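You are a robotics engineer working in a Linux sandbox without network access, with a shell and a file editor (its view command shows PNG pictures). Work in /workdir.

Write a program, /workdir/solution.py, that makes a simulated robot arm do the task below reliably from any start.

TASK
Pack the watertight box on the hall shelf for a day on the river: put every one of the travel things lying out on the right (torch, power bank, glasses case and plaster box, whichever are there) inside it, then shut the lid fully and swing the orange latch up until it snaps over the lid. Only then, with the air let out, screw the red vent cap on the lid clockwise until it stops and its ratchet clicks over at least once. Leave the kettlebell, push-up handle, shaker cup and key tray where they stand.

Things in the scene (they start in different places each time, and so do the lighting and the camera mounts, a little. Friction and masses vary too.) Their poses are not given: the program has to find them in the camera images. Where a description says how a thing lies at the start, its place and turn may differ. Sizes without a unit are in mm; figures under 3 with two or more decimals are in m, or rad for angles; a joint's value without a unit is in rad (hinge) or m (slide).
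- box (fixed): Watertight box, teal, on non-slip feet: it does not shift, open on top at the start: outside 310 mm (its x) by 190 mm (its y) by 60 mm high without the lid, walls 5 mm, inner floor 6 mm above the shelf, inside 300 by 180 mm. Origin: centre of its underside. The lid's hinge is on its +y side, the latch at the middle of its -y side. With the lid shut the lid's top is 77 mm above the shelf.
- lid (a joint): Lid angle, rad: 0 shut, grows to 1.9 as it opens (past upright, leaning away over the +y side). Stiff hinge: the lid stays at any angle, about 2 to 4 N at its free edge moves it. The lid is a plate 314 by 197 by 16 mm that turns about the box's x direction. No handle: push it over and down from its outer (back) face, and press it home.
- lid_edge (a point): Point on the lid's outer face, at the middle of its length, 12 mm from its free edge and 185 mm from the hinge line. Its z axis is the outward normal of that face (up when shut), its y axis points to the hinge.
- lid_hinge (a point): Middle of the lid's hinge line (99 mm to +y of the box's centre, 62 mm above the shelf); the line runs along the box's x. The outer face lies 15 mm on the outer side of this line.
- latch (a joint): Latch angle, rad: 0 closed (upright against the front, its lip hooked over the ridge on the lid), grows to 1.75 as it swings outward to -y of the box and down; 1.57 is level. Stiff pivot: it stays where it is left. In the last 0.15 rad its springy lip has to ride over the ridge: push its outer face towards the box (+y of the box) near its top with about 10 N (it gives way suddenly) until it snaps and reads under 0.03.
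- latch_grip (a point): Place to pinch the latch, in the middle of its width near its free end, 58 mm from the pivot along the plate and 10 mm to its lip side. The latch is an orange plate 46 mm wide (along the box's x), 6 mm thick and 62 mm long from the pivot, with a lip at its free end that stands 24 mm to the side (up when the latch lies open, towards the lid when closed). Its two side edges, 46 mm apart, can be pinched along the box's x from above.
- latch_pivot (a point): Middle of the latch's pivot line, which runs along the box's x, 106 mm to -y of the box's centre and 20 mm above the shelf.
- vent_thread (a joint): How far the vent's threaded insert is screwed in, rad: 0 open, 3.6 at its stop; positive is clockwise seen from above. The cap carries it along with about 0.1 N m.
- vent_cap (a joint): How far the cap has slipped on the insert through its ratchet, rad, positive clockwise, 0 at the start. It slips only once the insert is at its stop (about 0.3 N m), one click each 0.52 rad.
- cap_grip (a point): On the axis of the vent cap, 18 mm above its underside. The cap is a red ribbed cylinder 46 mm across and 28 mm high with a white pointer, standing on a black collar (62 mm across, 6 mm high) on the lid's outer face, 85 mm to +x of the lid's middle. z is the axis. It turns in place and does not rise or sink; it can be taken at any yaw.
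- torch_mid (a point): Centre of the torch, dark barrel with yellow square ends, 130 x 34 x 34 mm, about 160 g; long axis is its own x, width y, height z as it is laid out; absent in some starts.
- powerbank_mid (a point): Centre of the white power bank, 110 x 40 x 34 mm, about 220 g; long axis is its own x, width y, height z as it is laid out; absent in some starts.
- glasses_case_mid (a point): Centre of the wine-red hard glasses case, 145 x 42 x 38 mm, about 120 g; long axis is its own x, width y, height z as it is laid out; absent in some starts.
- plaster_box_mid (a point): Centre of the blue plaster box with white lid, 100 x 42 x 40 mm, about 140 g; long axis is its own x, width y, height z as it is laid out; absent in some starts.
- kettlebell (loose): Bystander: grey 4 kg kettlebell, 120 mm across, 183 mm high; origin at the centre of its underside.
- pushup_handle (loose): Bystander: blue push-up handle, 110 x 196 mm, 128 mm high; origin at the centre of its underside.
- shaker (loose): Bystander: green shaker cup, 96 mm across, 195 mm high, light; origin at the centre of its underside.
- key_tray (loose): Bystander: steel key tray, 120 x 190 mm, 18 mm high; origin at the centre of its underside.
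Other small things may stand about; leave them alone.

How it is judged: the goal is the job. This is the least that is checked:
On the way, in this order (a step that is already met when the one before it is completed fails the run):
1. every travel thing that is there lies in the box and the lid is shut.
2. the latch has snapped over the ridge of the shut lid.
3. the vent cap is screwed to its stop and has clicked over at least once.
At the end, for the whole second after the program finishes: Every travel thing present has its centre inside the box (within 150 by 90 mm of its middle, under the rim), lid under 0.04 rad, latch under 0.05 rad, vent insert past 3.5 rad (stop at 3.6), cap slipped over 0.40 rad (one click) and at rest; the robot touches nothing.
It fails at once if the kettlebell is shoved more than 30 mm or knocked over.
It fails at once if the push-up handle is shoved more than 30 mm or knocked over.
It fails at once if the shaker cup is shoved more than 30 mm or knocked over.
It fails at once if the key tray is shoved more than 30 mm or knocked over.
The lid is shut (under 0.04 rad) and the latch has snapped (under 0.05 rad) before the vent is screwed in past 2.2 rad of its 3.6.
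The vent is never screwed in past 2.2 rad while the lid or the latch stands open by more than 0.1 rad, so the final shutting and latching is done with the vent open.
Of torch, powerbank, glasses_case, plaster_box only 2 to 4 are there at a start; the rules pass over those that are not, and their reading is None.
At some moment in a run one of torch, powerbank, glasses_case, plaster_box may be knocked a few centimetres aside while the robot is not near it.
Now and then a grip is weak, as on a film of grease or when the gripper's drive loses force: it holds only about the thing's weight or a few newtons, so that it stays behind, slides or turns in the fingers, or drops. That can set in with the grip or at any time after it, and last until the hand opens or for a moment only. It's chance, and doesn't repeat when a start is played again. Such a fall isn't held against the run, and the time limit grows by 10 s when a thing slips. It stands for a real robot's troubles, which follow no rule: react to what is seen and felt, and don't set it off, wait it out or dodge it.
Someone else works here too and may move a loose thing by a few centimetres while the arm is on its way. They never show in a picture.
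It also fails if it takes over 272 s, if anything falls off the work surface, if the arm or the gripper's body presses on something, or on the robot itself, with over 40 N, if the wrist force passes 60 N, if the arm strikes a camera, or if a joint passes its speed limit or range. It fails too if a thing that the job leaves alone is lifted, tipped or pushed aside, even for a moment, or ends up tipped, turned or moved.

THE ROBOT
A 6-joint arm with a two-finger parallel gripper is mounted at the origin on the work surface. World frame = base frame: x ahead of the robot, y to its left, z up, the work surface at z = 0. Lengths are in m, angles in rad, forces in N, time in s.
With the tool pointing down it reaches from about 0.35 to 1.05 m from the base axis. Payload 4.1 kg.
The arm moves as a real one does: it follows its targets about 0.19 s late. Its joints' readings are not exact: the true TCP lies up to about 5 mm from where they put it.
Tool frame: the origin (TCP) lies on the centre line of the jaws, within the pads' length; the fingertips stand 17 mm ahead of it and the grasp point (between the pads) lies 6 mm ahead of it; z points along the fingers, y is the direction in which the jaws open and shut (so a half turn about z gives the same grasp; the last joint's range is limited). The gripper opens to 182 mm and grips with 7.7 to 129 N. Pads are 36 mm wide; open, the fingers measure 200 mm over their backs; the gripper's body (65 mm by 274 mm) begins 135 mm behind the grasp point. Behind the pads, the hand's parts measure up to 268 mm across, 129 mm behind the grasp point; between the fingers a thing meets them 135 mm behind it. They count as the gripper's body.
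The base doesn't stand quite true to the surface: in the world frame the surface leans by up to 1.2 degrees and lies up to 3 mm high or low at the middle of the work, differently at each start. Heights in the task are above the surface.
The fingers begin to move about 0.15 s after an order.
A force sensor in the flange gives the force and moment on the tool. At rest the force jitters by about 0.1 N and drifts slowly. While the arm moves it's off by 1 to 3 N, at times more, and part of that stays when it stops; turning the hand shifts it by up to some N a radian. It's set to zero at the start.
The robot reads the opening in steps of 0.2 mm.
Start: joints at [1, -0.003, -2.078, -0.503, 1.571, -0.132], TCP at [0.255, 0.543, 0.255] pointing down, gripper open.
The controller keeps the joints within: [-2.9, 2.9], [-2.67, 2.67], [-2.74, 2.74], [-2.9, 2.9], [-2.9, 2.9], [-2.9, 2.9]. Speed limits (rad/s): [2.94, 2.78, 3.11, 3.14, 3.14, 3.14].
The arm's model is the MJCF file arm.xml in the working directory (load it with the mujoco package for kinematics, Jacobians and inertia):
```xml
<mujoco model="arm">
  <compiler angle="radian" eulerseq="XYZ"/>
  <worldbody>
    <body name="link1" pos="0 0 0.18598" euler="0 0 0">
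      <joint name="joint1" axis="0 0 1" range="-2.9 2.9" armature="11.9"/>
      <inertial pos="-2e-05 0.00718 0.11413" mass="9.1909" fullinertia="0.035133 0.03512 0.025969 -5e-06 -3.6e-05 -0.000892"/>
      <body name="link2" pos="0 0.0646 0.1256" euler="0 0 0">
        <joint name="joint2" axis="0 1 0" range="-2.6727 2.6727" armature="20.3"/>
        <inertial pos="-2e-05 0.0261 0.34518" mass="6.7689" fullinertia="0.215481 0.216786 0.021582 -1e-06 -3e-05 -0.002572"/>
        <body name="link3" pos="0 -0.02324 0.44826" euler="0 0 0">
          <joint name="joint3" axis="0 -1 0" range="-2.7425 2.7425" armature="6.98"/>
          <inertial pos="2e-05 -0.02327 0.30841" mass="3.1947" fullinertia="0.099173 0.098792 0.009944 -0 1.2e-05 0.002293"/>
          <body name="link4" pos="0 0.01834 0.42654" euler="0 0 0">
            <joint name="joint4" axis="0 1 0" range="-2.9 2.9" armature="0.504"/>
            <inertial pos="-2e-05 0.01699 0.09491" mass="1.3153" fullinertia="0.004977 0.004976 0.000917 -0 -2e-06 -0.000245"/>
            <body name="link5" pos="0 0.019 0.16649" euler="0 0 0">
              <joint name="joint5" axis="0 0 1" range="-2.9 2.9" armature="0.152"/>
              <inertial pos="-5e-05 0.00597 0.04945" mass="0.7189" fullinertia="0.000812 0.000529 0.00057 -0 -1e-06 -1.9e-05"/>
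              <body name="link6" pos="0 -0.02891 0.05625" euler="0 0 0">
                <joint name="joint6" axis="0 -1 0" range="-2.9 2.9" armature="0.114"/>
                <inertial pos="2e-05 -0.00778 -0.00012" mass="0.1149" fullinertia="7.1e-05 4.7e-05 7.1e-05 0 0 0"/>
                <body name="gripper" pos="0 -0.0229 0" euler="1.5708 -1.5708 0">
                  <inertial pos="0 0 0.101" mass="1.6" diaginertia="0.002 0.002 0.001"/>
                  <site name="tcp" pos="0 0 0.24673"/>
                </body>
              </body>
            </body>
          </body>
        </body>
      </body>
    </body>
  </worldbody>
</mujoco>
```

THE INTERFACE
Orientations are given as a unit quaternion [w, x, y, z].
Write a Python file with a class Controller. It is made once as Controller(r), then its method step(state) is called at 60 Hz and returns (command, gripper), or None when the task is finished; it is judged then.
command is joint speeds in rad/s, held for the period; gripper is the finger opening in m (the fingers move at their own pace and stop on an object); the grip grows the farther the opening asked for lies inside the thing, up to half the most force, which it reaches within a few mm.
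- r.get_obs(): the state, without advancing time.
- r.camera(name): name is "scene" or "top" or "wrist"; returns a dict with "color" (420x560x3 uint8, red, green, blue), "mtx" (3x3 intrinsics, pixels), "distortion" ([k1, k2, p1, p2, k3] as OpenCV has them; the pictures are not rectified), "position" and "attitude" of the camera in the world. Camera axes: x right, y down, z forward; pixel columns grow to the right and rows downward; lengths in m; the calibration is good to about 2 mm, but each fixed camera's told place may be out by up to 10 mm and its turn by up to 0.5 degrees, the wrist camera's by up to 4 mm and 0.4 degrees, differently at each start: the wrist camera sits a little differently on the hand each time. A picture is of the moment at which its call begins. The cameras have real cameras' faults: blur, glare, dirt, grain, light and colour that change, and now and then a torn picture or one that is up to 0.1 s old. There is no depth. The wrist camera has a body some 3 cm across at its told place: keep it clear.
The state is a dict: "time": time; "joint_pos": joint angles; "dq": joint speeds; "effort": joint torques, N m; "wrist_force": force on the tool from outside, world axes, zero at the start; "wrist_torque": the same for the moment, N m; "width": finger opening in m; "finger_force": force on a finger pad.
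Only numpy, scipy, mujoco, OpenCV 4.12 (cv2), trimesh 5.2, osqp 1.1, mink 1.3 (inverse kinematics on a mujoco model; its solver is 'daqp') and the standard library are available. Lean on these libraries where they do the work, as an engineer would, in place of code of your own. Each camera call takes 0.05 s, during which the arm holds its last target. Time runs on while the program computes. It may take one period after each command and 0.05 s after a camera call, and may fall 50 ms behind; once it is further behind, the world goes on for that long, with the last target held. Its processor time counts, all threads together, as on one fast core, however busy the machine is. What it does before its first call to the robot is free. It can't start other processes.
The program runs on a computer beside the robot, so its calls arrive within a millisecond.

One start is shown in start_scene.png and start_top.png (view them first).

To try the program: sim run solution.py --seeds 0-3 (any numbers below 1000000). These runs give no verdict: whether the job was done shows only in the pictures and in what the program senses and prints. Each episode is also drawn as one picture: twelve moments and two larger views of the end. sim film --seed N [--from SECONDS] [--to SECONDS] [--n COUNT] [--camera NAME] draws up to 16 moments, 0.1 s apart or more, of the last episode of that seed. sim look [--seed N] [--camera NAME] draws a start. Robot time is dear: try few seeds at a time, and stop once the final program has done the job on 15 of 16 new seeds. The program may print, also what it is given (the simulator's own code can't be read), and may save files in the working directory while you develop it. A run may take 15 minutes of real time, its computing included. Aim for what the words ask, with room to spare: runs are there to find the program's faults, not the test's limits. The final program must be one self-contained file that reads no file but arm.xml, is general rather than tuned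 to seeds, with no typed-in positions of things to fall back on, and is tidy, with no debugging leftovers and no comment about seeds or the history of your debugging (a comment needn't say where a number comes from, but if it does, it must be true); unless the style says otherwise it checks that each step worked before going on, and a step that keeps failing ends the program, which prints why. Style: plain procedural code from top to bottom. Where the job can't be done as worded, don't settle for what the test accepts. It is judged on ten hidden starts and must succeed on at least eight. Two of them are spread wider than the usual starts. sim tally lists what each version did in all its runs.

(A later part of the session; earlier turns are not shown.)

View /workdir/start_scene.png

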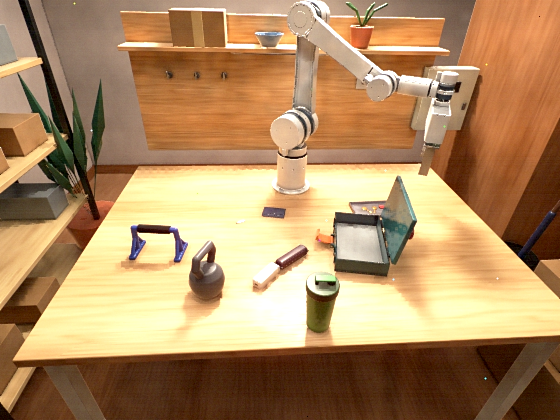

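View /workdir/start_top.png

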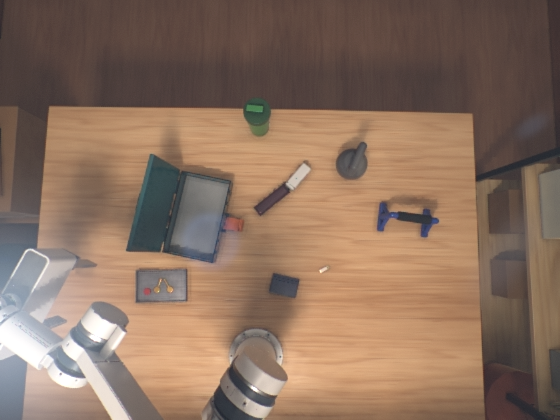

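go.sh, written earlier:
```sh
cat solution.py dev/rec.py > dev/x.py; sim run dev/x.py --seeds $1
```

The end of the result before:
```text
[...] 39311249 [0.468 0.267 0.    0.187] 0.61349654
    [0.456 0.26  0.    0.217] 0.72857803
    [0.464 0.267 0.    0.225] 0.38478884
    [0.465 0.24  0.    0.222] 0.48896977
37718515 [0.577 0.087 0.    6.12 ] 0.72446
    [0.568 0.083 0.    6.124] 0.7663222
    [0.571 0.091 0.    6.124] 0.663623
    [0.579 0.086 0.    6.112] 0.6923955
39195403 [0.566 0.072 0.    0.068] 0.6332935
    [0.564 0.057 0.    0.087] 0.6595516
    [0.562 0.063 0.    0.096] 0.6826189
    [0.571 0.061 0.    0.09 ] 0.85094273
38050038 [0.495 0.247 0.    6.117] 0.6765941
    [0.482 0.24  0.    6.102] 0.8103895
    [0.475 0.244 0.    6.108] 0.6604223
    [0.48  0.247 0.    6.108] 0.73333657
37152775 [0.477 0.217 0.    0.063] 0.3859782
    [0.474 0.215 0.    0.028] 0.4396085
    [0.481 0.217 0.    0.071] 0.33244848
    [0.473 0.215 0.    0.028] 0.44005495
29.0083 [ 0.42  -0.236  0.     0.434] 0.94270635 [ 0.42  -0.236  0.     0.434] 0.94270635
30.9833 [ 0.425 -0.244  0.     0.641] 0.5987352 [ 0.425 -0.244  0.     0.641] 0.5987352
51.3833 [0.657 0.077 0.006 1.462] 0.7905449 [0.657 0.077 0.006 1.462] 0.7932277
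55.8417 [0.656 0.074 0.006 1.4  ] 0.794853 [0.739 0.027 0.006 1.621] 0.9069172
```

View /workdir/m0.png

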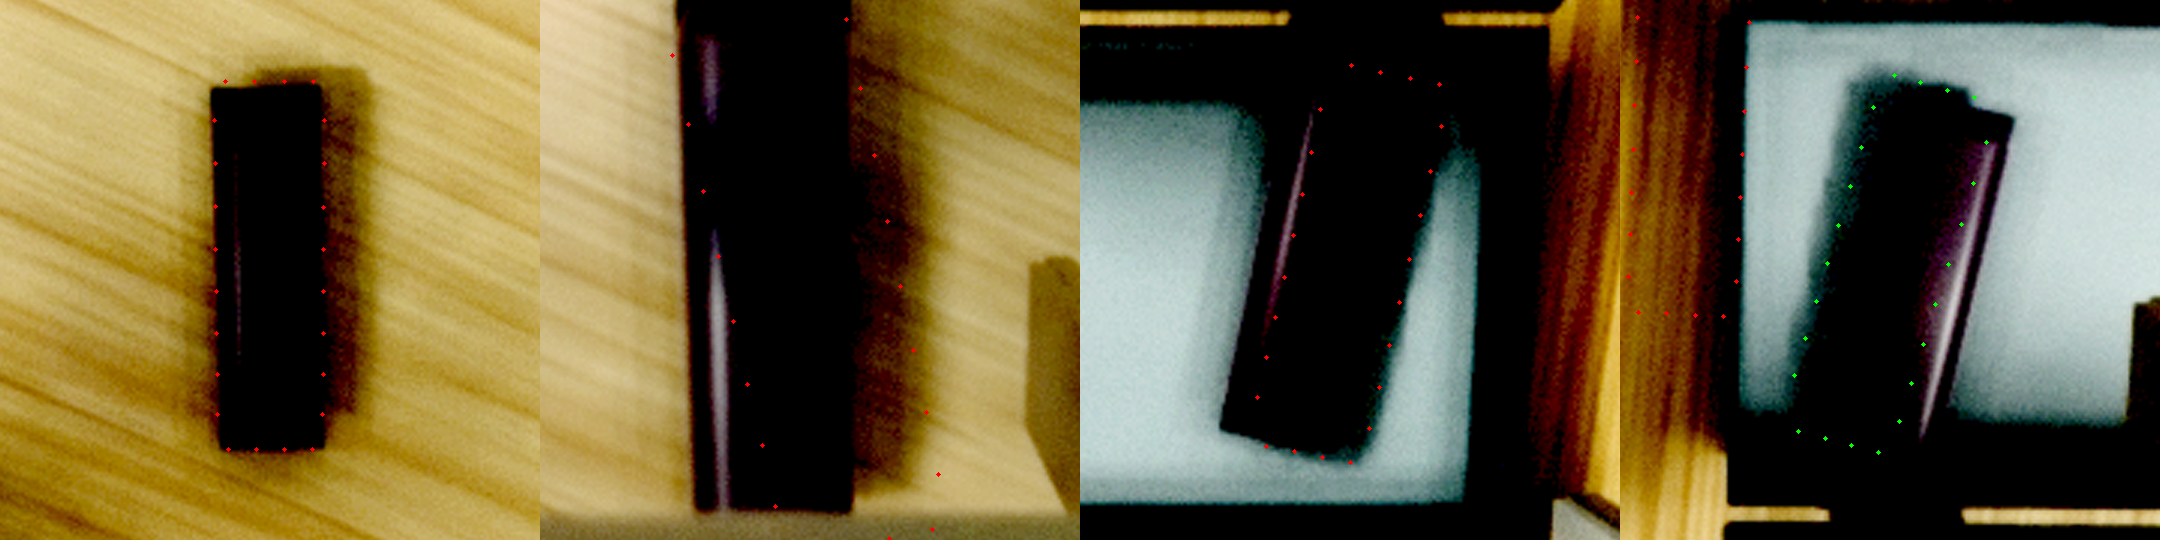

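```bash
cd /workdir; python - <<'E'
import sys; sys.path[:0]=['dev']
from ed import *
rep('''    colour[..., 0] = np.log(rgb.mean(2) + np.clip(.15 * np.median(rgb[:280:4, ::4]), 4, 22))
''','''    black = np.clip(.15 * np.median(rgb[:280:4, ::4]), 4, 22)
    colour[..., 0] = np.log(rgb.mean(2) + black) * np.interp(black, (4, 16), (.7, 1))
''')
rep("np.arange(-.026, .0261, .002)","np.arange(-.036, .0361, .002)")
rep("lattice(np.arange(-.018, .0181, .002), np.arange(-.018, .0181, .002))","lattice(*[np.arange(-.026, .0261, .002)] * 2)")
rep("lattice(np.arange(-.008, .0081, .002), np.arange(-.008, .0081, .002))","lattice(*[np.arange(-.008, .0081, .002)] * 2)")
rep("(seen_at + .026)","(seen_at - offsets[0])")
rep('''def follow(view, thing, span=.09):
    """Move a thing to where the view shows it, if that is clearly elsewhere.''','''def follow(view, thing, span, gain=.12):
    """Move a thing to where the view shows it, if it matches better there by `gain`.''')
rep("max(sure + .12,","max(sure + gain,")
rep('follow((yield from look("wrist")), thing, .06)','follow((yield from look("wrist")), thing, .07, .25)')
rep("follow(top, other, .12)","follow(top, other, .12, .2)")
rep("np.vstack(SHAPES[t.name])), 0.) for t in bot.things","np.vstack(SHAPES[t.name])), .003 * (t.laid and not t.tidy)) for t in bot.things")
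save()
E
sh go.sh 0-3 | grep -v drawn
```

```text
seed 0: ran (164.49 s, 5.53 s of it while the program computed)
  peaks (forces smoothed over 0.04 s; joint_speed as a share of its limit): {'wrist_N': 27.42, 'joint_speed': 0.76}; upsets: ['torch knocked at 53.5 s']
  printed:
    # dev/w/39311249.pkl
      20.2 s  box at [0.4568 0.2646 0.     0.2232], lid open by 1.85 rad
    # [0.0036 0.0018 0.    ] [-0.012 -0.002 -0.   ] [ 0.0023 -0.0103  0.9999] 0.0006 [0.71, 0.36, 0.4, 0.61]
    # shaker [ 0.728 -0.135  0.     0.   ] [0.6, 0.71, 0.5, 0.0]
    # push-up handle [ 0.503 -0.519  0.     2.989] [0.49, 0.0, 0.61, 0.84]
    # kettlebell [ 0.812 -0.373  0.     0.   ] [0.67, 0.56, 0.05, 0.0]
    # torch [ 0.361 -0.376  0.     5.426] [0.51, 0.0, 0.0, 0.98]
    # glasses case [ 0.636 -0.31   0.     2.383] [0.81, 0.62, 0.89, 0.21]
    # plaster box [0.534 0.037 0.    0.062] [-0.16, -0.27, -0.1, -0.06]
    # power bank [ 0.331 -0.249  0.     2.884] [-0.44, -0.27, -0.27, -0.32]
      27.1 s  lying out: torch, glasses case
    #  inspect torch 0.97
    #  namespace(offset=0, yaw=0, width=0.027, pitch=0, opening=0.059, cost=np.float64(0.0012307692759135724), room=(np.float64(0.05), np.float64(0.05)))
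    #  placed -0.0004 True [0.112 0.    0.029] 0.115
    #  follow torch -0.31 0.84 [ -77.    9.    0. 6501.]
    #  in box torch 0.84 [0.039 0.025 0.006] True True
    #  inspect glasses case 1.0
    #  namespace(offset=-0.03, yaw=3.141592653589793, width=0.042, pitch=0, opening=0.07400000000000001, cost=np.float64(0.30398351000759377), room=(np.float64(0.0563), np.float64(0.021)))
    #  follow glasses case 0.42 0.43 [ 7. -9.  0. 23.]
    #  follow torch 0.3 0.3 [-0.  1.  0. -8.]
    #  top sees torch 0.3
    #  placed 0.0001 True [-0.028 -0.03   0.029] 0.115
    #  follow torch 0.72 0.72 [ 0. -1.  0.  8.]
    #  in box torch 0.72 [0.039 0.025 0.006] True True
    #  follow glasses case 0.49 0.45 [-1.000e+00  1.300e+01  0.000e+00  6.296e+03]
    #  in box glasses case 0.49 [-0.028  0.     0.006] True True
    # torch [ 0.271 -0.126  0.     4.531] [0.21, 0.0, 0.0, 0.19]
    # glasses case [ 0.268 -0.127  0.     1.352] [0.28, 0.0, 0.0, 0.18]
    # plaster box [0.546 0.086 0.    1.566] [-0.05, -0.27, -0.13, -0.12]
    # power bank [0.17  0.217 0.    0.165] [0.15, -0.27, -0.27, -0.27]
      87.3 s  lying out: nothing
      87.3 s  in the box: torch, glasses case
      99.2 s  the lid is shut, its top at 77.3 mm
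    #  latch 1.6250000000000007
    #  lean (0, 0) 0.05
    #  centre 0.0518 4.1 0.0029
    #  latch 0.875
    #  lean (0, 0) 0.05
    #  centre 0.0515 3.5 0.0028
    #  latch 0.5750000000000001
    #  lean (0.28, 0) 0.05
    #  face -0.1057 [-1.2 22.3 -0.9]
    #  latch 0.0
     141.6 s  the latch has snapped
    #  felt [-0.0024  0.0033]
    #  centre 0.0495 -3.4 -0.0017
    #  centre 0.0472 -3.9 -0.0006
     162.4 s  the cap has turned by 4.95 rad and resisted with 0.28 N m
     162.4 s  done
seed 1: ran (209.08 s, 6.47 s of it while the program computed)
  peaks (forces smoothed over 0.04 s; joint_speed as a share of its limit): {'wrist_N': 23.57, 'joint_speed': 0.76}; upsets: ['glasses_case knocked at 53.1 s']
  printed:
    # dev/w/39195403.pkl
      21.4 s  box at [0.566  0.0589 0.     0.0897], lid open by 1.82 rad
    # [0.0027 0.0044 0.    ] [ 0.004 -0.012 -0.   ] [0.0188 0.0013 0.9998] 0.0015 [0.65, 0.66, 0.72, 0.66]
    # shaker [ 0.752 -0.095  0.     0.   ] [0.56, 0.18, -0.09, 0.0]
    # push-up handle [ 0.493 -0.569  0.     0.091] [0.73, 0.0, 0.44, 0.79]
    # kettlebell [ 0.693 -0.323  0.     0.   ] [0.71, 0.81, 0.77, 0.0]
    # torch [ 0.443 -0.247  0.     3.917] [0.02, 0.0, 0.34, 0.21]
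    # glasses case [ 0.417 -0.237  0.     0.418] [0.91, 0.0, 0.32, 0.83]
    # plaster box [ 0.606 -0.207  0.     2.668] [0.75, 0.18, 0.91, 0.3]
    # power bank [ 0.483 -0.411  0.    -0.082] [0.7, -0.27, 0.71, 0.91]
      28.0 s  lying out: glasses case, plaster box, power bank
    #  inspect glasses case 0.81
    #  namespace(offset=0, yaw=0, width=0.042, pitch=0, opening=0.07400000000000001, cost=np.float64(0.000275862076903346), room=(np.float64(0.05), np.float64(0.0984)))
    #  follow glasses case 0.55 0.55 [-0. -3.  0. 23.]
    #  placed -0.0004 True [ 0.104 -0.     0.029] 0.115
    #  follow glasses case 0.23 0.77 [ -16.    9.    0. -212.]
    #  in box glasses case 0.77 [0.088 0.01  0.006] True True
    #  inspect plaster box 0.89
    #  namespace(offset=0, yaw=3.141592653589793, width=0.042, pitch=-0.2, opening=0.07400000000000001, cost=np.float64(0.20039999999403954), room=(np.float64(0.0451), np.float64(0.0235)))
    #  follow plaster box 0.36 0.36 [-1. -1.  0. 12.]
    #  follow upturned plaster box 0.36 -1.0 None
    #  follow glasses case 0.41 0.79 [-12.   1.   0.  34.]
    #  top sees glasses case 0.79
    #  placed -0.0006 True [-0.     0.     0.032] 0.115
    #  in box glasses case 0.79 [0.076 0.013 0.006] True True
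    #  in box plaster box 0.88 [-0.     0.     0.006] True True
    #  inspect power bank 0.91
    #  namespace(offset=-0.03, yaw=0, width=0.04, pitch=-0.2, opening=0.07200000000000001, cost=np.float64(0.4508569637194061), room=(np.float64(0.011), np.float64(0.0218)))
    #  follow power bank 0.68 0.68 [-2.000e+00  0.000e+00  0.000e+00  3.164e+03]
    #  top sees glasses case 0.74
    #  top sees plaster box 0.77
    #  placed -0.0002 True [-0.064  0.03   0.032] 0.115
    #  in box glasses case 0.79 [0.076 0.013 0.006] True True
    #  in box plaster box 0.92 [-0.     0.     0.006] True True
    #  in box power bank 0.83 [-0.064  0.     0.006] True True
    # torch [ 0.286 -0.099  0.     1.383] [0.2, 0.0, 0.0, 0.29]
    # glasses case [ 0.588 -0.066  0.     1.799] [0.01, 0.1, 0.32, 0.17]
    # plaster box [0.192 0.013 0.    2.294] [0.15, -0.27, -0.27, -0.27]
    # power bank [ 0.255 -0.009  0.     0.064] [0.46, -0.27, -0.27, -0.27]
     111.5 s  lying out: nothing
     111.5 s  in the box: glasses case, plaster box, power bank
     123.1 s  the lid is shut, its top at 77.3 mm
    #  latch 1.3250000000000004
    #  lean (0, 0.3) 0.0261
    #  centre 0.0547 4.1 0.0043
    #  centre 0.0536 -3.3 -0.0015
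    #  latch 0.875
    #  lean (0, 0.2) 0.0207
    #  centre 0.0533 4.3 0.0037
    #  centre 0.0529 -3.3 -0.0018
    #  latch 0.5750000000000001
    #  lean (0.28, 0.2) 0.0245
    #  face -0.1058 [ 1.5 22.4  0.1]
    #  latch 0.55
    #  lean (0.28, 0.2) 0.0248
    #  face -0.1058 [-4.1 22.   3.2]
    #  latch 0.55
    #  lean (0.28, 0.2) 0.0248
    #  face -0.1058 [-4.2 21.7  3.6]
    #  latch 0.55
    #  lean (0.28, 0.2) 0.0248
    #  face -0.1059 [-3.9 21.9  2.9]
    #  latch 0.525
     207.0 s  giving up: the latch will not close, it stands at 0.53 rad
seed 2: ran (58.29 s, 3.92 s of it while the program computed)
  peaks (forces smoothed over 0.04 s; joint_speed as a share of its limit): {'wrist_N': 22.42, 'joint_speed': 0.76}; upsets: ['powerbank was moved 19 mm at 32.0 s', 'glasses_case knocked at 53.3 s']
  printed:
    # dev/w/38050038.pkl
      20.7 s  box at [ 0.4803  0.2441  0.     -0.1779], lid open by 1.72 rad
    # [ 0.0033 -0.0008  0.    ] [-0.015 -0.002 -0.   ] [-0.0012 -0.0129  0.9999] 0.0009 [0.77, 0.69, 0.7, 0.66]
    # shaker [ 0.798 -0.058  0.     0.   ] [0.64, 0.36, 0.0, 0.0]
    # push-up handle [ 0.529 -0.578  0.     3.02 ] [0.64, 0.0, 0.61, 0.62]
    # kettlebell [ 0.711 -0.353  0.     0.   ] [0.64, 0.74, 0.64, 0.0]
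    # torch [ 0.422 -0.14   0.     2.76 ] [-0.04, 0.0, 0.17, 0.13]
    # glasses case [ 0.413 -0.105  0.     2.217] [0.95, 0.0, 0.14, 0.5]
    # plaster box [ 0.429 -0.406  0.     2.962] [0.22, -0.27, 0.04, 0.46]
    # power bank [ 0.426 -0.41   0.     2.958] [0.66, -0.27, 0.08, 0.84]
      27.6 s  lying out: glasses case, power bank
    #  inspect power bank 0.84
    #  namespace(offset=0, yaw=3.141592653589793, width=0.04, pitch=0, opening=0.07200000000000001, cost=np.float64(0.0003636363656067454), room=(np.float64(0.0451), np.float64(0.0698)))
    #  follow power bank 0.39 0.63 [14. -7.  0. 24.]
    #  placed 0.0005 True [ 0.104 -0.     0.029] 0.115
    #  follow power bank 0.37 0.69 [-3.000e+00 -1.500e+01  0.000e+00  6.299e+03]
    #  in box power bank 0.69 [ 0.104 -0.016  0.006] True True
    #  follow glasses case 0.32 0.51 [-16.  28.   0. -51.]
    #  inspect glasses case 0.32
      56.9 s  no glasses case there
    Traceback (most recent call last):
      File "/workdir/dev/x.py", line 1232, in step
        try: o=s.c.step(st)
               ~~~~~~~~^^^^
      File "/workdir/dev/x.py", line 1217, in step
        return next(self.job, None)
      File "/workdir/dev/x.py", line 1199, in job
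        yield from pack(top)
      File "/workdir/dev/x.py", line 1019, in pack
        grasp = yield from pick(thing)
                ^^^^^^^^^^^^^^^^^^^^^^
      File "/workdir/dev/x.py", line 913, in pick
        bot.refuted += [thing] * (thing.sure < SURE + .1)
                       ~~~~~~~~^~~~~~~~~~~~~~~~~~~~~~~~~~
    TypeError: can't multiply sequence by non-int of type 'numpy.bool'
seed 3: ran (180.92 s, 5.4 s of it while the program computed)
  peaks (forces smoothed over 0.04 s; joint_speed as a share of its limit): {'wrist_N': 36.14, 'joint_speed': 0.76}; upsets: ['glasses_case knocked at 33.3 s', 'torch was moved 25 mm at 33.6 s']
  printed:
    # dev/w/37152775.pkl
      22.0 s  box at [0.4694 0.2253 0.     0.0364], lid open by 1.70 rad
    # [0.0008 0.0022 0.    ] [-0.004  0.008 -0.   ] [-0.0178 -0.0047  0.9998] 0.0015 [0.89, 0.71, 0.77, 0.41]
    # shaker [ 0.766 -0.097  0.     0.   ] [-0.22, 0.68, 0.18, 0.0]
    # push-up handle [ 0.517 -0.601  0.     0.046] [0.7, 0.0, 0.46, 0.42]
    # kettlebell [ 0.715 -0.357  0.     0.   ] [0.22, 0.79, 0.7, 0.0]
    # torch [ 0.423 -0.266  0.     4.135] [0.52, 0.0, 0.26, 1.11]
    # glasses case [ 0.562 -0.396  0.     0.836] [0.88, 0.02, 1.11, 0.83]
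    # plaster box [ 0.344 -0.243  0.     2.446] [-0.15, -0.27, -0.27, -0.11]
    # power bank [ 0.302 -0.238  0.     3.038] [-0.41, -0.27, -0.27, -0.31]
      28.9 s  lying out: torch, glasses case
    #  inspect glasses case 1.13
    #  namespace(offset=0, yaw=0, width=0.042, pitch=0, opening=0.07400000000000001, cost=np.float64(0.001103448307613415), room=(np.float64(0.0502), np.float64(0.0267)))
    #  follow glasses case -0.17 0.8 [-30.  65.   0. -22.]
      34.5 s  the glasses case has been moved
    #  follow torch 0.18 1.15 [-11.  21.   0.  11.]
    #  inspect torch 1.15
    #  namespace(offset=0, yaw=3.141592653589793, width=0.027, pitch=0, opening=0.059, cost=np.float64(0.0004307626196618131), room=(np.float64(0.05), np.float64(0.05)))
    #  follow torch 0.64 0.7 [   12.    19.     0. -3131.]
    #  placed -0.0002 True [0.112 0.    0.029] 0.115
    #  in box torch 0.85 [0.112 0.    0.006] True True
    #  inspect glasses case 1.14
    #  namespace(offset=0, yaw=0, width=0.042, pitch=-0.2, opening=0.07400000000000001, cost=np.float64(0.20055172415380673), room=(np.float64(0.05), np.float64(0.023)))
    #  follow glasses case 0.61 0.63 [0. 0. 0. 7.]
    #  follow torch 0.34 0.49 [-1.400e+01  4.000e+00  0.000e+00  6.588e+03]
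    #  top sees torch 0.34
    #  placed 0.0 True [ 0.048 -0.     0.032] 0.115
    #  in box torch 0.83 [0.112 0.    0.006] True True
    #  in box glasses case 0.8 [ 0.048 -0.     0.006] True True
    # torch [ 0.254 -0.062  0.     2.962] [0.06, 0.0, 0.0, 0.17]
    # glasses case [ 0.268 -0.116  0.     1.345] [0.46, 0.0, 0.0, 0.18]
    # plaster box [0.274 0.122 0.    1.242] [0.09, -0.27, -0.27, -0.25]
    # power bank [0.214 0.093 0.    0.129] [0.45, -0.27, -0.27, -0.27]
      92.1 s  lying out: nothing
      92.1 s  in the box: torch, glasses case
     103.7 s  the lid is shut, its top at 77.3 mm
    #  latch 1.4250000000000005
    #  lean (0, 0) 0.05
    #  centre 0.0472 -3.9 -0.0006
    #  centre 0.0472 -3.1 -0.0006
    #  latch 0.775
    #  lean (0.28, 0) 0.05
    #  face -0.1052 [ 7.9 22.4 -7.1]
    #  latch 0.65
    #  lean (0.28, 0) 0.05
    #  face -0.1052 [ 7.8 22.4 -9.5]
    #  latch 0.5
    #  lean (0.28, 0) 0.05
    #  face -0.1052 [ 7.2 22.4 -6.9]
    #  latch 0.5
    #  lean (0.28, 0) 0.05
    #  face -0.1052 [ 7.3 22.6 -7.5]
    #  latch 0.5
    #  lean (0.28, 0) 0.05
    #  face -0.1052 [ 7.3 22.7 -7.8]
    #  latch 0.5
     178.8 s  giving up: the latch will not close, it stands at 0.50 rad
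4 run
```

```bash
cd /workdir; python - <<'E'
import sys; sys.path[:0]=['dev']
from off import *
A,L0=read('dev/w/39311249.pkl'); B,L1=read('dev/w/39195403.pkl'); C,L2=read('dev/w/38050038.pkl'); D,L3=read('dev/w/37152775.pkl')
sheet([p for p in B if p['t']>150][:4]+[p for p in D if p['t']>115][:4]+C[-1:]+[p for p in A if p['t']>60][:3])
plot(L3,105,135,'m1.png'); plot(L0,103,163,'m2.png')
E
```

View /workdir/m0.png

View /workdir/m1.png

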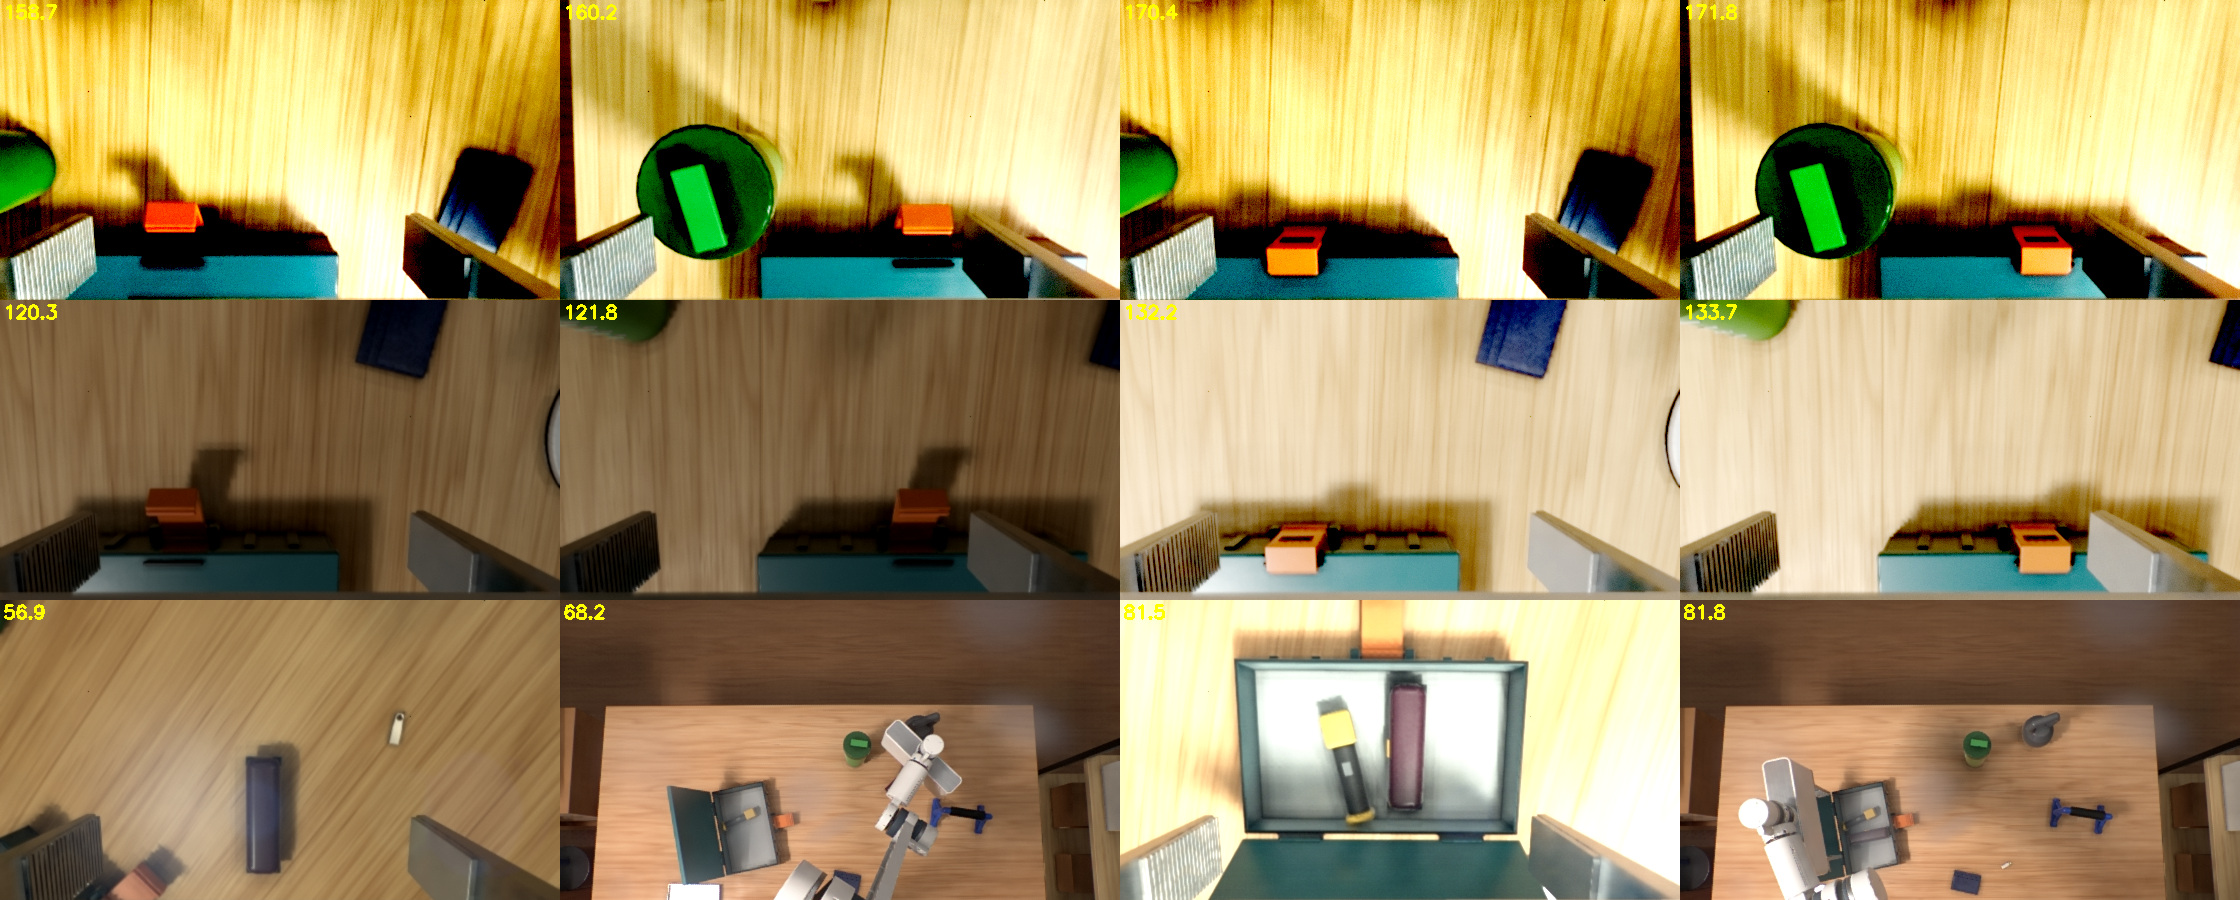

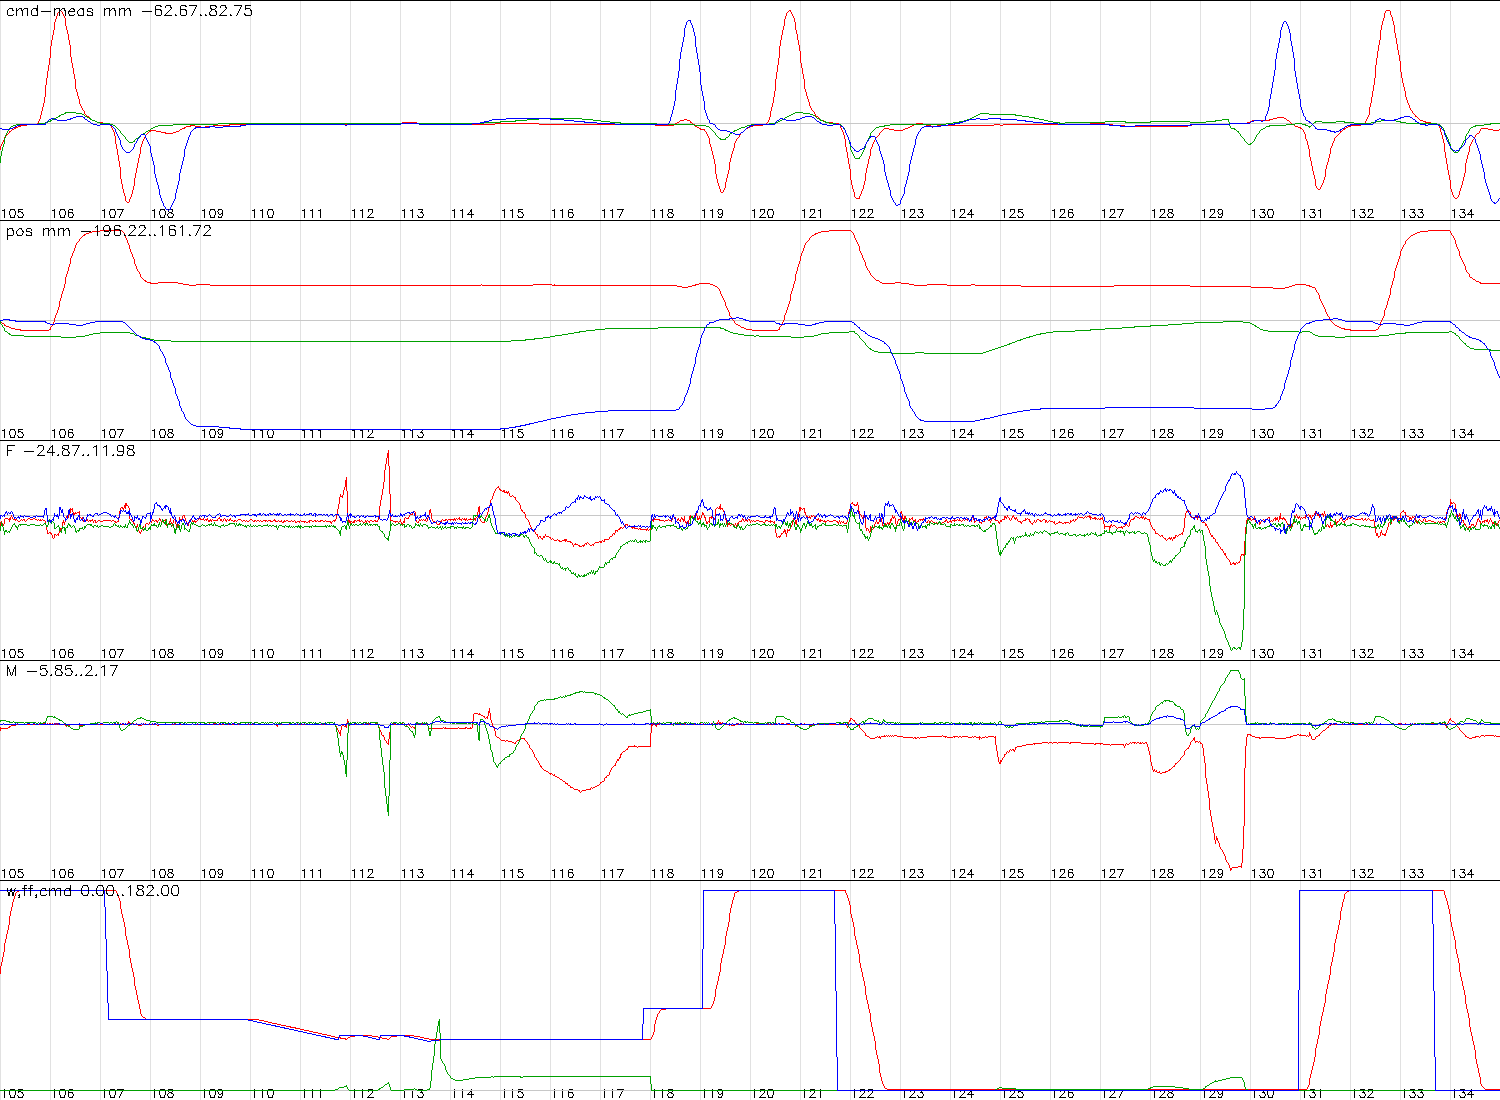

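```bash
cd /workdir; python - <<'E'
import sys; sys.path[:0]=['dev']
from ed import *
rep("orange = np.tanh(view.image[..., :3] @ np.float32(ORANGER) / 2)","orange = np.tanh(np.maximum(view.image[..., :3] @ np.float32(ORANGER) - .15, 0))")
rep("(-.018, 0, TIP)","(-.0145, 0, TIP)")
rep("face() > -.102 or","face() > -.103 or")
rep("missed = face > -.104","missed = face > -.1035")
rep("face > -.113 and","face > -.114 and")
rep('''        shift = bot.pose - start
        for u in ease(3.5):
            shift += give_way(zero)
            yield from command(pinching(bot.latch + (.45 - bot.latch) * u, *lean) + shift)
''','''        shift = bot.pose - start
        for angle in bot.latch + (.4 - bot.latch) * ease(3.5):
            onward = (pinching(angle - .01, *lean) - pinching(angle, *lean)) / (.01 * .0585)
            step = give_way(zero)
            shift += step - onward * (step @ onward)
            yield from command(pinching(angle, *lean) + shift)
''')
rep('"wine": (-2.5, -.1, -.5, -.4, .8, -.07)','"wine": (-2.5, -.1, -.6, -.3, 1., -.06)')
rep("max(sure + gain, SURE - .1)","max(sure + gain, SURE - .15)")
rep("cube, links = lattice(*[(-.065, .065)] * 3), CONFIG.data.xanchor","cube, links = lattice(*[(-.075, .075)] * 3), np.vstack([np.zeros(3), CONFIG.data.xanchor])")
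rep('''pose = search(views, name, np.array([.6, bot.box[1] - .45, 0]), (.42, .45))''','''pose = search(views, name, np.array([.6, bot.box[1] - .45, 0]), (.42, .45),
                      allowed=lambda poses: np.hypot(*poses[:, :2].T) > .3)''')
rep("        bot.refuted += [thing] * (thing.sure < SURE + .1)\n","        if thing.sure < SURE + .1:\n            bot.refuted.append(thing)\n")
cut('''    grasp = plan_grasp(thing, litter''','''    yield from move(at_height(hand[2] + .041''','''    clutter = litter(view, thing)
    grasp = plan_grasp(thing, clutter)
    if grasp:
        # A last look from close above and a little behind, in case it was moved while the arm came down.
        low = hand_for(thing.pose, grasp) * (1, 1, 1, 1, 0, 0) + (0, 0, .09, 0, 0, 0)
        behind = np.r_[placed(np.r_[thing.pose[:2], low[2], low[3]], (-.04, 0, 0))[0], low[3:]]
        if is_clear(thing, behind, low, .11) and np.hypot(*behind[:2]) > .36:
            yield from travel(behind, .11)
        else:
            yield from travel(low, grasp.opening)
        before = thing.pose
        follow((yield from look("wrist")), thing, .07)
        if thing.pose is not before:
            say(f"the {thing.name} has been moved")
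            grasp = plan_grasp(thing, clutter)
    print('# ', grasp)
    if grasp is None:
        say(f"no room to grip the {thing.name}")
        return None
    hand = hand_for(thing.pose, grasp)
    above = at_height(bot.pose[2], hand)
    if is_clear(thing, bot.pose, above, bot.opening):
        bot.opening = grasp.opening
        yield from move(above, .2, .1)
    else:
        yield from travel(above, grasp.opening)
''')
rep('''def pick(thing):''','''def is_clear(thing, start, goal, opening):
    points, hands = obstacles(thing), np.linspace(start, goal, 12)
    return min(finger_room(points, hands, opening, 0.).min(), body_room(points, hands).min()) > .01


def pick(thing):''')
rep('''def follow(view, thing, span, gain=.12):''','''def follow(view, thing, span, gain=.15):''')
rep('''    if sure > SURE + .1:
        return sure
    taken''','''    if sure > SURE + .2:
        return sure
    taken''')
save()
E
cat > dev/t3.py <<'E'
import sys; sys.path[:0]=['dev']
from off import *
for f in sorted(glob.glob('dev/w/*.pkl')):
    P,L=read(f); Q=[p for p in P if p['info'].get('lid')==0 and abs(p['info']['pose'][2]-.235)<.001]
    print(f,[round(float(latch_angle([view(a),view(b)])),2) for a,b in zip(Q[::2],Q[1::2])])
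E
python dev/t3.py
```

```text
dev/w/37152775.pkl [1.43, 0.78, 0.5, 0.5, 0.5, 0.5, 0.5]
dev/w/37718515.pkl [1.35, 0.58, 0.0, 0.0]
dev/w/38050038.pkl []
dev/w/39195403.pkl [1.33, 0.88, 0.58, 0.55, 0.55, 0.55, 0.55]
dev/w/39311249.pkl [1.62, 0.88, 0.55, 0.28]
```

```bash
cd /workdir; python - <<'E'
import sys; sys.path[:0]=['dev']
from off import *
rows=[]
for f in ('37152775','39195403','39311249'):
    P,L=read(f'dev/w/{f}.pkl'); Q=[p for p in P if p['info'].get('lid')==0 and abs(p['info']['pose'][2]-.235)<.001]
    v=view(Q[-2]); c=project(v,placed(bot.box,(0,-.11,.05))[0]); z=4;r=45; A=np.array([[z,0,z*(r-c[0])],[0,z,z*(r-c[1])]])
    W=lambda a:cv2.warpAffine(a,A,(2*r*z,2*r*z))
    im=W(v.rgb)
    for part in latch_shape(0): cv2.polylines(im,[cv2.convexHull(np.int32(np.c_[project(v,placed(bot.box,part)),np.ones(len(part))]@A.T))],True,(0,255,0))
    g=lambda a:cv2.cvtColor(W(np.clip(128+a,0,255).astype('u1')),cv2.COLOR_GRAY2BGR)
    rows.append(np.hstack([im,g(v.image[...,:3]@np.float32(ORANGER)*50),g(v.image[...,1]*100),g(v.image[...,2]*300),g(v.image[...,3]*100)]))
cv2.imwrite('m0.png',np.vstack(rows))
E
```

View /workdir/m0.png

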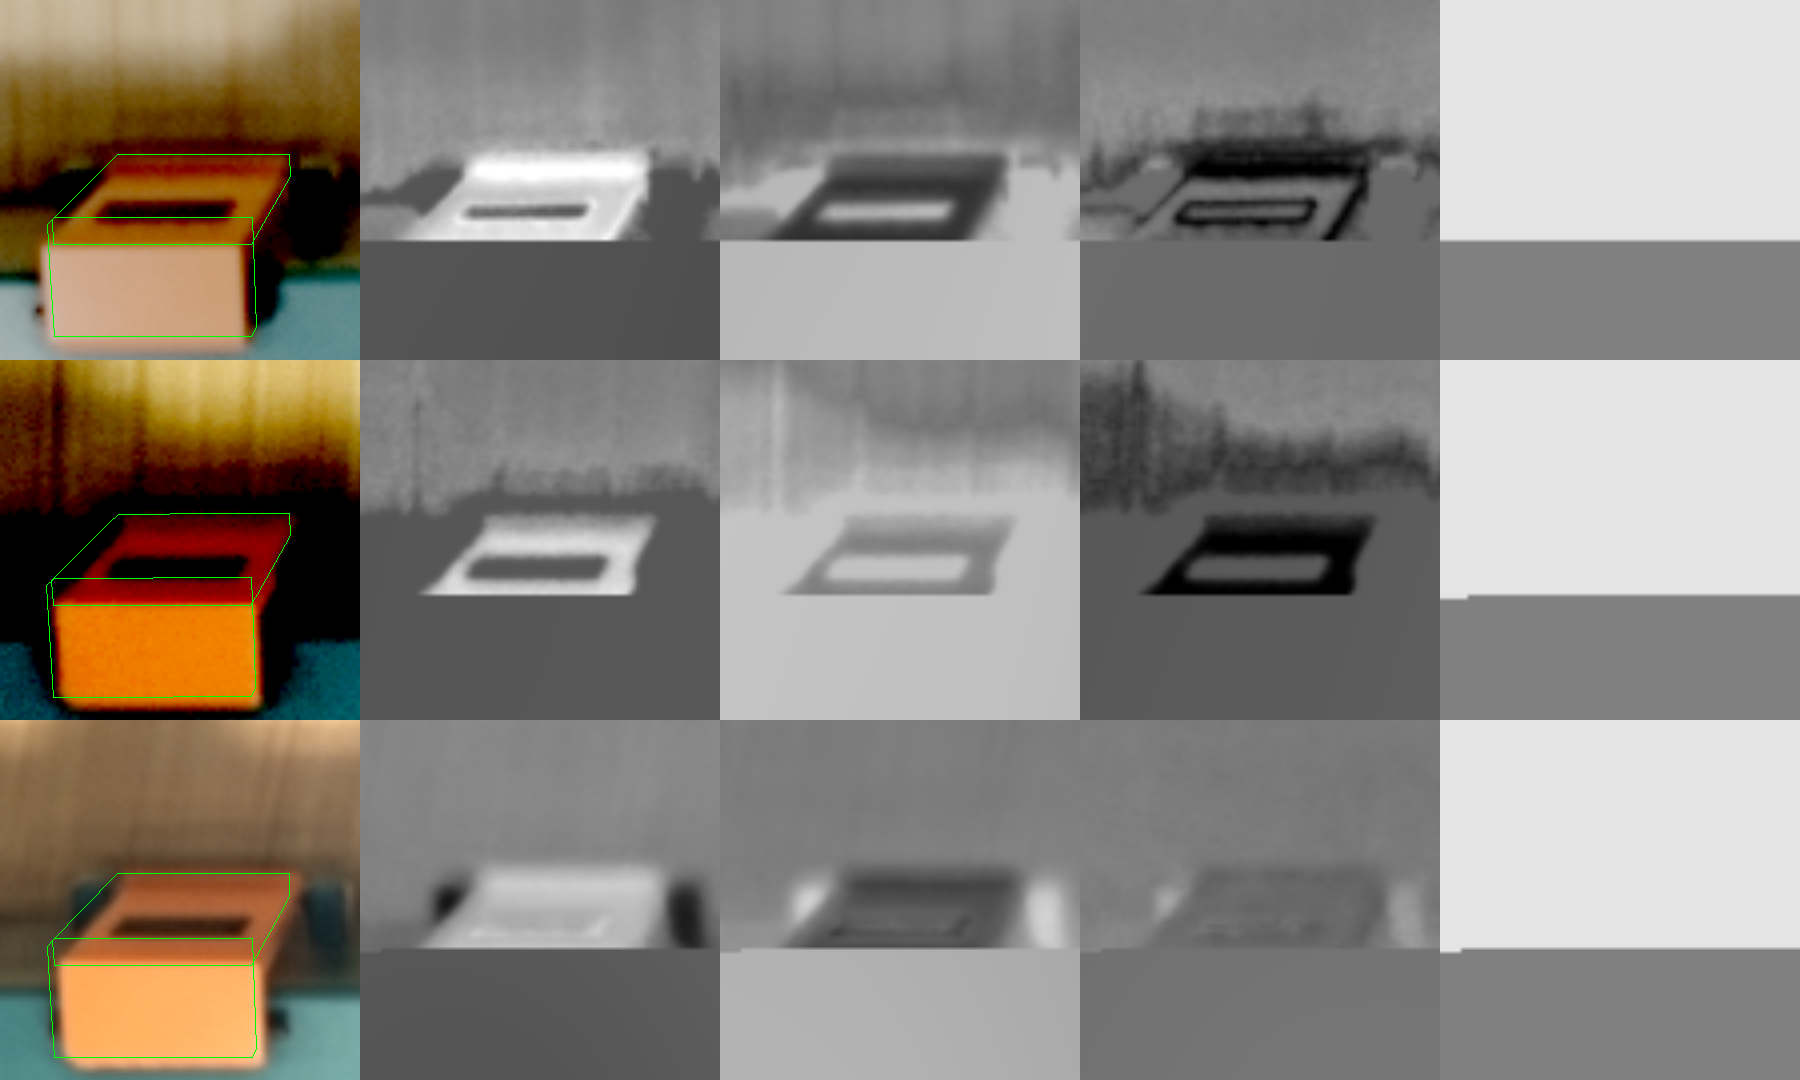

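```bash
cd /workdir; python - <<'E'
import sys; sys.path[:0]=['dev']
from ed import *
rep("lattice((-.04, .037), (-.145, .145), (-.21, -.122))","lattice((-.04, .03), (-.145, .145), (-.21, -.129))")
rep("on_box(x, -.15, .235,","on_box(x, -.135, .235,")
save()
s=open('dev/off.py').read()
s=s.replace("    v=make_view([p],p['hidden'])","""    h=list(p['hidden'])
    if p['mtx'][0,0]>400:
        R=bot.level@attitude(i['pose']); h[2]=lattice((-.04,.03),(-.145,.145),(-.21,-.129))@R.T+bot.level@i['pose'][:3]+bot.origin
    v=make_view([p],h)""")
open('dev/off.py','w').write(s)
E
python dev/t3.py; sh go.sh 4-7 | grep -v drawn | grep -v "^    # [a-z]"
```

```text
dev/w/37152775.pkl [1.43, 0.78, 0.0, 0.0, 0.0, 0.0, 0.0]
dev/w/37718515.pkl [1.35, 0.58, 0.0, 0.0]
dev/w/38050038.pkl []
dev/w/39195403.pkl [1.33, 0.88, 0.58, 0.0, 0.0, 0.0, 0.0]
dev/w/39311249.pkl [1.62, 0.88, 0.55, 0.28]
seed 4: ran (108.38 s, 17.07 s of it while the program computed)
  peaks (forces smoothed over 0.04 s; joint_speed as a share of its limit): {'wrist_N': 23.32, 'joint_speed': 0.72}
  printed:
      21.0 s  box at [ 0.5115  0.1276  0.     -0.1904], lid open by 1.84 rad
    # [0.0005 0.0011 0.    ] [ 0.002 -0.001 -0.   ] [0.0138 0.004  0.9999] 0.0005 [0.83, 0.61, 0.85, 0.63]
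      27.8 s  lying out: torch, plaster box, power bank
    #  inspect plaster box 0.91
    #  namespace(offset=0, yaw=0, width=0.042, pitch=0, opening=0.07400000000000001, cost=np.float64(8.881784197001253e-18), room=(np.float64(0.0364), np.float64(0.0787)))
    #  placed -0.0007 True [ 0.104 -0.     0.029] 0.115
    #  in box plaster box 0.87 [ 0.104 -0.     0.006] True True
    #  inspect power bank 0.92
    #  namespace(offset=0, yaw=3.141592653589793, width=0.04, pitch=0, opening=0.07200000000000001, cost=np.float64(0.0007272727312135796), room=(np.float64(0.05), np.float64(0.05)))
    #  follow plaster box 0.78 0.78 [ -3.  -5.   0. -20.]
    #  top sees plaster box 0.78
    #  placed -0.0001 True [ 0.04  -0.     0.029] 0.115
    #  in box plaster box 0.86 [ 0.104 -0.     0.006] True True
    #  follow power bank 0.73 0.73 [-1.000e+00  2.000e+00  0.000e+00  6.266e+03]
    #  in box power bank 0.73 [ 0.04  -0.     0.006] True True
    #  inspect torch 1.01
    #  None
      86.0 s  no room to grip the torch
    #  inspect torch 1.03
    #  None
      87.7 s  no room to grip the torch
    #  inspect torch 1.01
    #  None
      89.5 s  no room to grip the torch
    #  inspect torch 1.01
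    #  None
      91.4 s  no room to grip the torch
    #  inspect torch 1.02
    #  None
      93.3 s  no room to grip the torch
    #  inspect torch 1.02
    #  None
      95.3 s  no room to grip the torch
    #  inspect torch 1.02
    #  None
      97.2 s  no room to grip the torch
    #  inspect torch 1.01
    #  None
      99.0 s  no room to grip the torch
    #  inspect torch 1.02
    #  None
     100.6 s  no room to grip the torch
    #  inspect torch 1.02
    #  None
     102.2 s  no room to grip the torch
    #  inspect torch 1.02
    #  None
     104.1 s  no room to grip the torch
    #  inspect torch 1.02
    #  None
     105.8 s  no room to grip the torch
     105.8 s  giving up: things still lie out after many tries
seed 5: ran (150.21 s, 5.94 s of it while the program computed)
  peaks (forces smoothed over 0.04 s; joint_speed as a share of its limit): {'wrist_N': 26.58, 'joint_speed': 0.76}; upsets: ['glasses_case knocked at 56.1 s']
  printed:
      20.9 s  box at [ 0.4717  0.1202  0.     -0.181 ], lid open by 1.84 rad
    # [-0.0036 -0.0003  0.    ] [-0.003  0.003 -0.   ] [ 0.0027 -0.0161  0.9999] 0.001 [0.43, 0.68, 0.8, 0.62]
      27.8 s  lying out: torch, glasses case
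    #  inspect glasses case 0.87
    #  namespace(offset=0, yaw=0, width=0.042, pitch=0, opening=0.07400000000000001, cost=np.float64(4.440892098500626e-18), room=(np.float64(0.05), np.float64(0.061)))
    #  placed 0.0001 True [0.104 0.    0.029] 0.115
    #  follow glasses case 0.61 0.65 [ -2. -26.   0.  52.]
    #  in box glasses case 0.61 [0.104 0.    0.006] True True
    #  inspect torch 1.1
    #  follow push-up handle 0.75 0.75 [  2.   2.   0. -19.]
    #  namespace(offset=0, yaw=0, width=0.027, pitch=-0.4, opening=0.059, cost=np.float64(0.40092307695693524), room=(np.float64(0.0449), np.float64(0.0242)))
    #  follow glasses case 0.2 0.81 [ 15. -17.   0. -10.]
    #  top sees glasses case 0.81
    #  placed 0.0005 True [ 0.06  -0.     0.035] 0.115
    #  follow torch 0.61 0.61 [ 4. -0.  0. 72.]
    #  in box torch 0.61 [ 0.06  -0.     0.006] True True
    #  follow glasses case 0.53 0.55 [ -4. -12.   0. -28.]
    #  in box glasses case 0.53 [ 0.122 -0.014  0.006] True True
      89.2 s  lying out: nothing
      89.2 s  in the box: torch, glasses case
     101.0 s  the lid is shut, its top at 77.0 mm
    #  latch 1.3500000000000005
    #  lean (0, 0) 0.05
    #  centre 0.0479 3.6 0.001
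    #  latch 0.65
    #  lean (0.28, 0) 0.05
    #  face -0.1097 [11.  20.6 -7.5]
    #  latch 0.0
     129.0 s  the latch has snapped
    #  felt [-0.0007 -0.0007]
     148.1 s  the cap has turned by 4.89 rad and resisted with 0.26 N m
     148.1 s  done
seed 6: ran (149.37 s, 4.63 s of it while the program computed)
  peaks (forces smoothed over 0.04 s; joint_speed as a share of its limit): {'wrist_N': 22.53, 'joint_speed': 0.76}; upsets: ['torch knocked at 19.8 s']
  printed:
      20.8 s  box at [ 0.5328  0.1264  0.     -0.0487], lid open by 1.87 rad
    # [0.0019 0.0006 0.    ] [-0.001  0.005 -0.   ] [ 0.0161 -0.0025  0.9999] 0.0008 [0.9, 0.76, 0.78, 0.6]
      27.6 s  lying out: torch, plaster box
    #  inspect torch 0.92
    #  namespace(offset=0, yaw=0, width=0.027, pitch=0, opening=0.059, cost=np.float64(0.0009230769569351871), room=(np.float64(0.0169), np.float64(0.0296)))
    #  placed -0.0006 True [ 0.112 -0.     0.029] 0.115
    #  in box torch 0.99 [ 0.112 -0.     0.006] True True
    #  inspect plaster box 0.86
    #  namespace(offset=0.015, yaw=3.141592653589793, width=0.042, pitch=-0.2, opening=0.07400000000000001, cost=np.float64(0.4888173415694071), room=(np.float64(0.0488), np.float64(0.0213)))
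    #  top sees torch 0.82
    #  placed -0.0006 True [0.048 0.015 0.032] 0.115
    #  in box torch 0.95 [ 0.112 -0.     0.006] True True
    #  follow plaster box 0.76 0.76 [-1.000e+00  1.000e+00  0.000e+00  6.291e+03]
    #  follow upturned plaster box 0.76 -1.0 None
    #  in box plaster box 0.76 [ 0.048 -0.     0.006] True True
      88.3 s  lying out: nothing
      88.3 s  in the box: torch, plaster box
      99.5 s  the lid is shut, its top at 77.3 mm
    #  latch 1.5500000000000007
    #  lean (0, 0) 0.05
    #  centre 0.0486 4.9 0.0013
    #  latch 0.55
    #  lean (0.28, 0) 0.05
    #  face -0.1102 [ 7.  22.  -0.7]
    #  latch 0.0
     127.5 s  the latch has snapped
    #  felt [-0.0011 -0.0012]
    #  centre 0.0472 3.5 0.0006
     147.3 s  the cap has turned by 4.92 rad and resisted with 0.30 N m
     147.3 s  done
seed 7: ran (129.85 s, 6.32 s of it while the program computed)
  peaks (forces smoothed over 0.04 s; joint_speed as a share of its limit): {'wrist_N': 23.86, 'joint_speed': 0.76}; upsets: ['powerbank knocked at 30.2 s']
  printed:
      20.9 s  box at [0.5063 0.1867 0.     0.0489], lid open by 1.69 rad
    # [0.0023 0.0016 0.    ] [-0.001  0.004 -0.   ] [-0.0073 -0.0153  0.9999] 0.0011 [0.9, 0.75, 0.8, 0.68]
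      27.5 s  lying out: torch, plaster box, power bank
    #  inspect torch 1.06
    #  namespace(offset=0, yaw=0, width=0.027, pitch=0, opening=0.059, cost=np.float64(0.0003076923189783809), room=(np.float64(0.0473), np.float64(0.0484)))
    #  placed -0.0 True [ 0.112 -0.     0.029] 0.115
    #  follow torch 0.78 0.89 [-1.20e+01  2.00e+00  0.00e+00  6.43e+03]
    #  in box torch 0.78 [ 0.112 -0.     0.006] True True
    #  inspect plaster box 0.9
    #  follow plaster box 0.76 0.76 [ -1.   0.   0. -14.]
    #  follow upturned plaster box 0.76 -1.0 None
    #  namespace(offset=0, yaw=3.141592653589793, width=0.042, pitch=0, opening=0.07400000000000001, cost=np.float64(0.0), room=(np.float64(0.05), np.float64(0.0237)))
    #  follow torch 0.59 0.76 [-1.200e+01  6.000e+00  0.000e+00  6.491e+03]
    #  top sees torch 0.59
    #  placed 0.0002 True [ 0.048 -0.     0.029] 0.115
    #  follow torch 0.77 0.86 [-1.200e+01  1.000e+00  0.000e+00  6.422e+03]
    #  in box torch 0.77 [ 0.112 -0.     0.006] True True
    #  in box plaster box 0.87 [ 0.048 -0.     0.006] True True
    #  follow power bank -0.46 0.93 [-49. -28.   0. -16.]
    #  inspect power bank 0.93
    #  namespace(offset=0, yaw=3.141592653589793, width=0.04, pitch=0.2, opening=0.07200000000000001, cost=np.float64(0.20065454538203473), room=(np.float64(0.05), np.float64(0.05)))
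    #  follow torch 0.58 0.77 [-1.200e+01  6.000e+00  0.000e+00  6.499e+03]
    #  top sees torch 0.58
    #  follow plaster box 0.78 0.79 [ 2.000e+00 -0.000e+00  0.000e+00  6.263e+03]
    #  top sees plaster box 0.78
    #  placed 0.0043 True [-0.016  0.     0.032] 0.115
    #  follow torch 0.77 0.87 [-1.10e+01  1.00e+00  0.00e+00  6.43e+03]
    #  in box torch 0.77 [ 0.112 -0.     0.006] True True
    #  in box plaster box 0.88 [ 0.048 -0.     0.006] True True
    #  follow power bank 0.31 0.84 [  10.   11.    0. 6309.]
    #  in box power bank 0.84 [-0.005  0.01   0.006] True True
     113.3 s  lying out: nothing
     113.3 s  in the box: torch, plaster box, power bank
     126.9 s  giving up: the lid does not press down to its shut height
4 run
```

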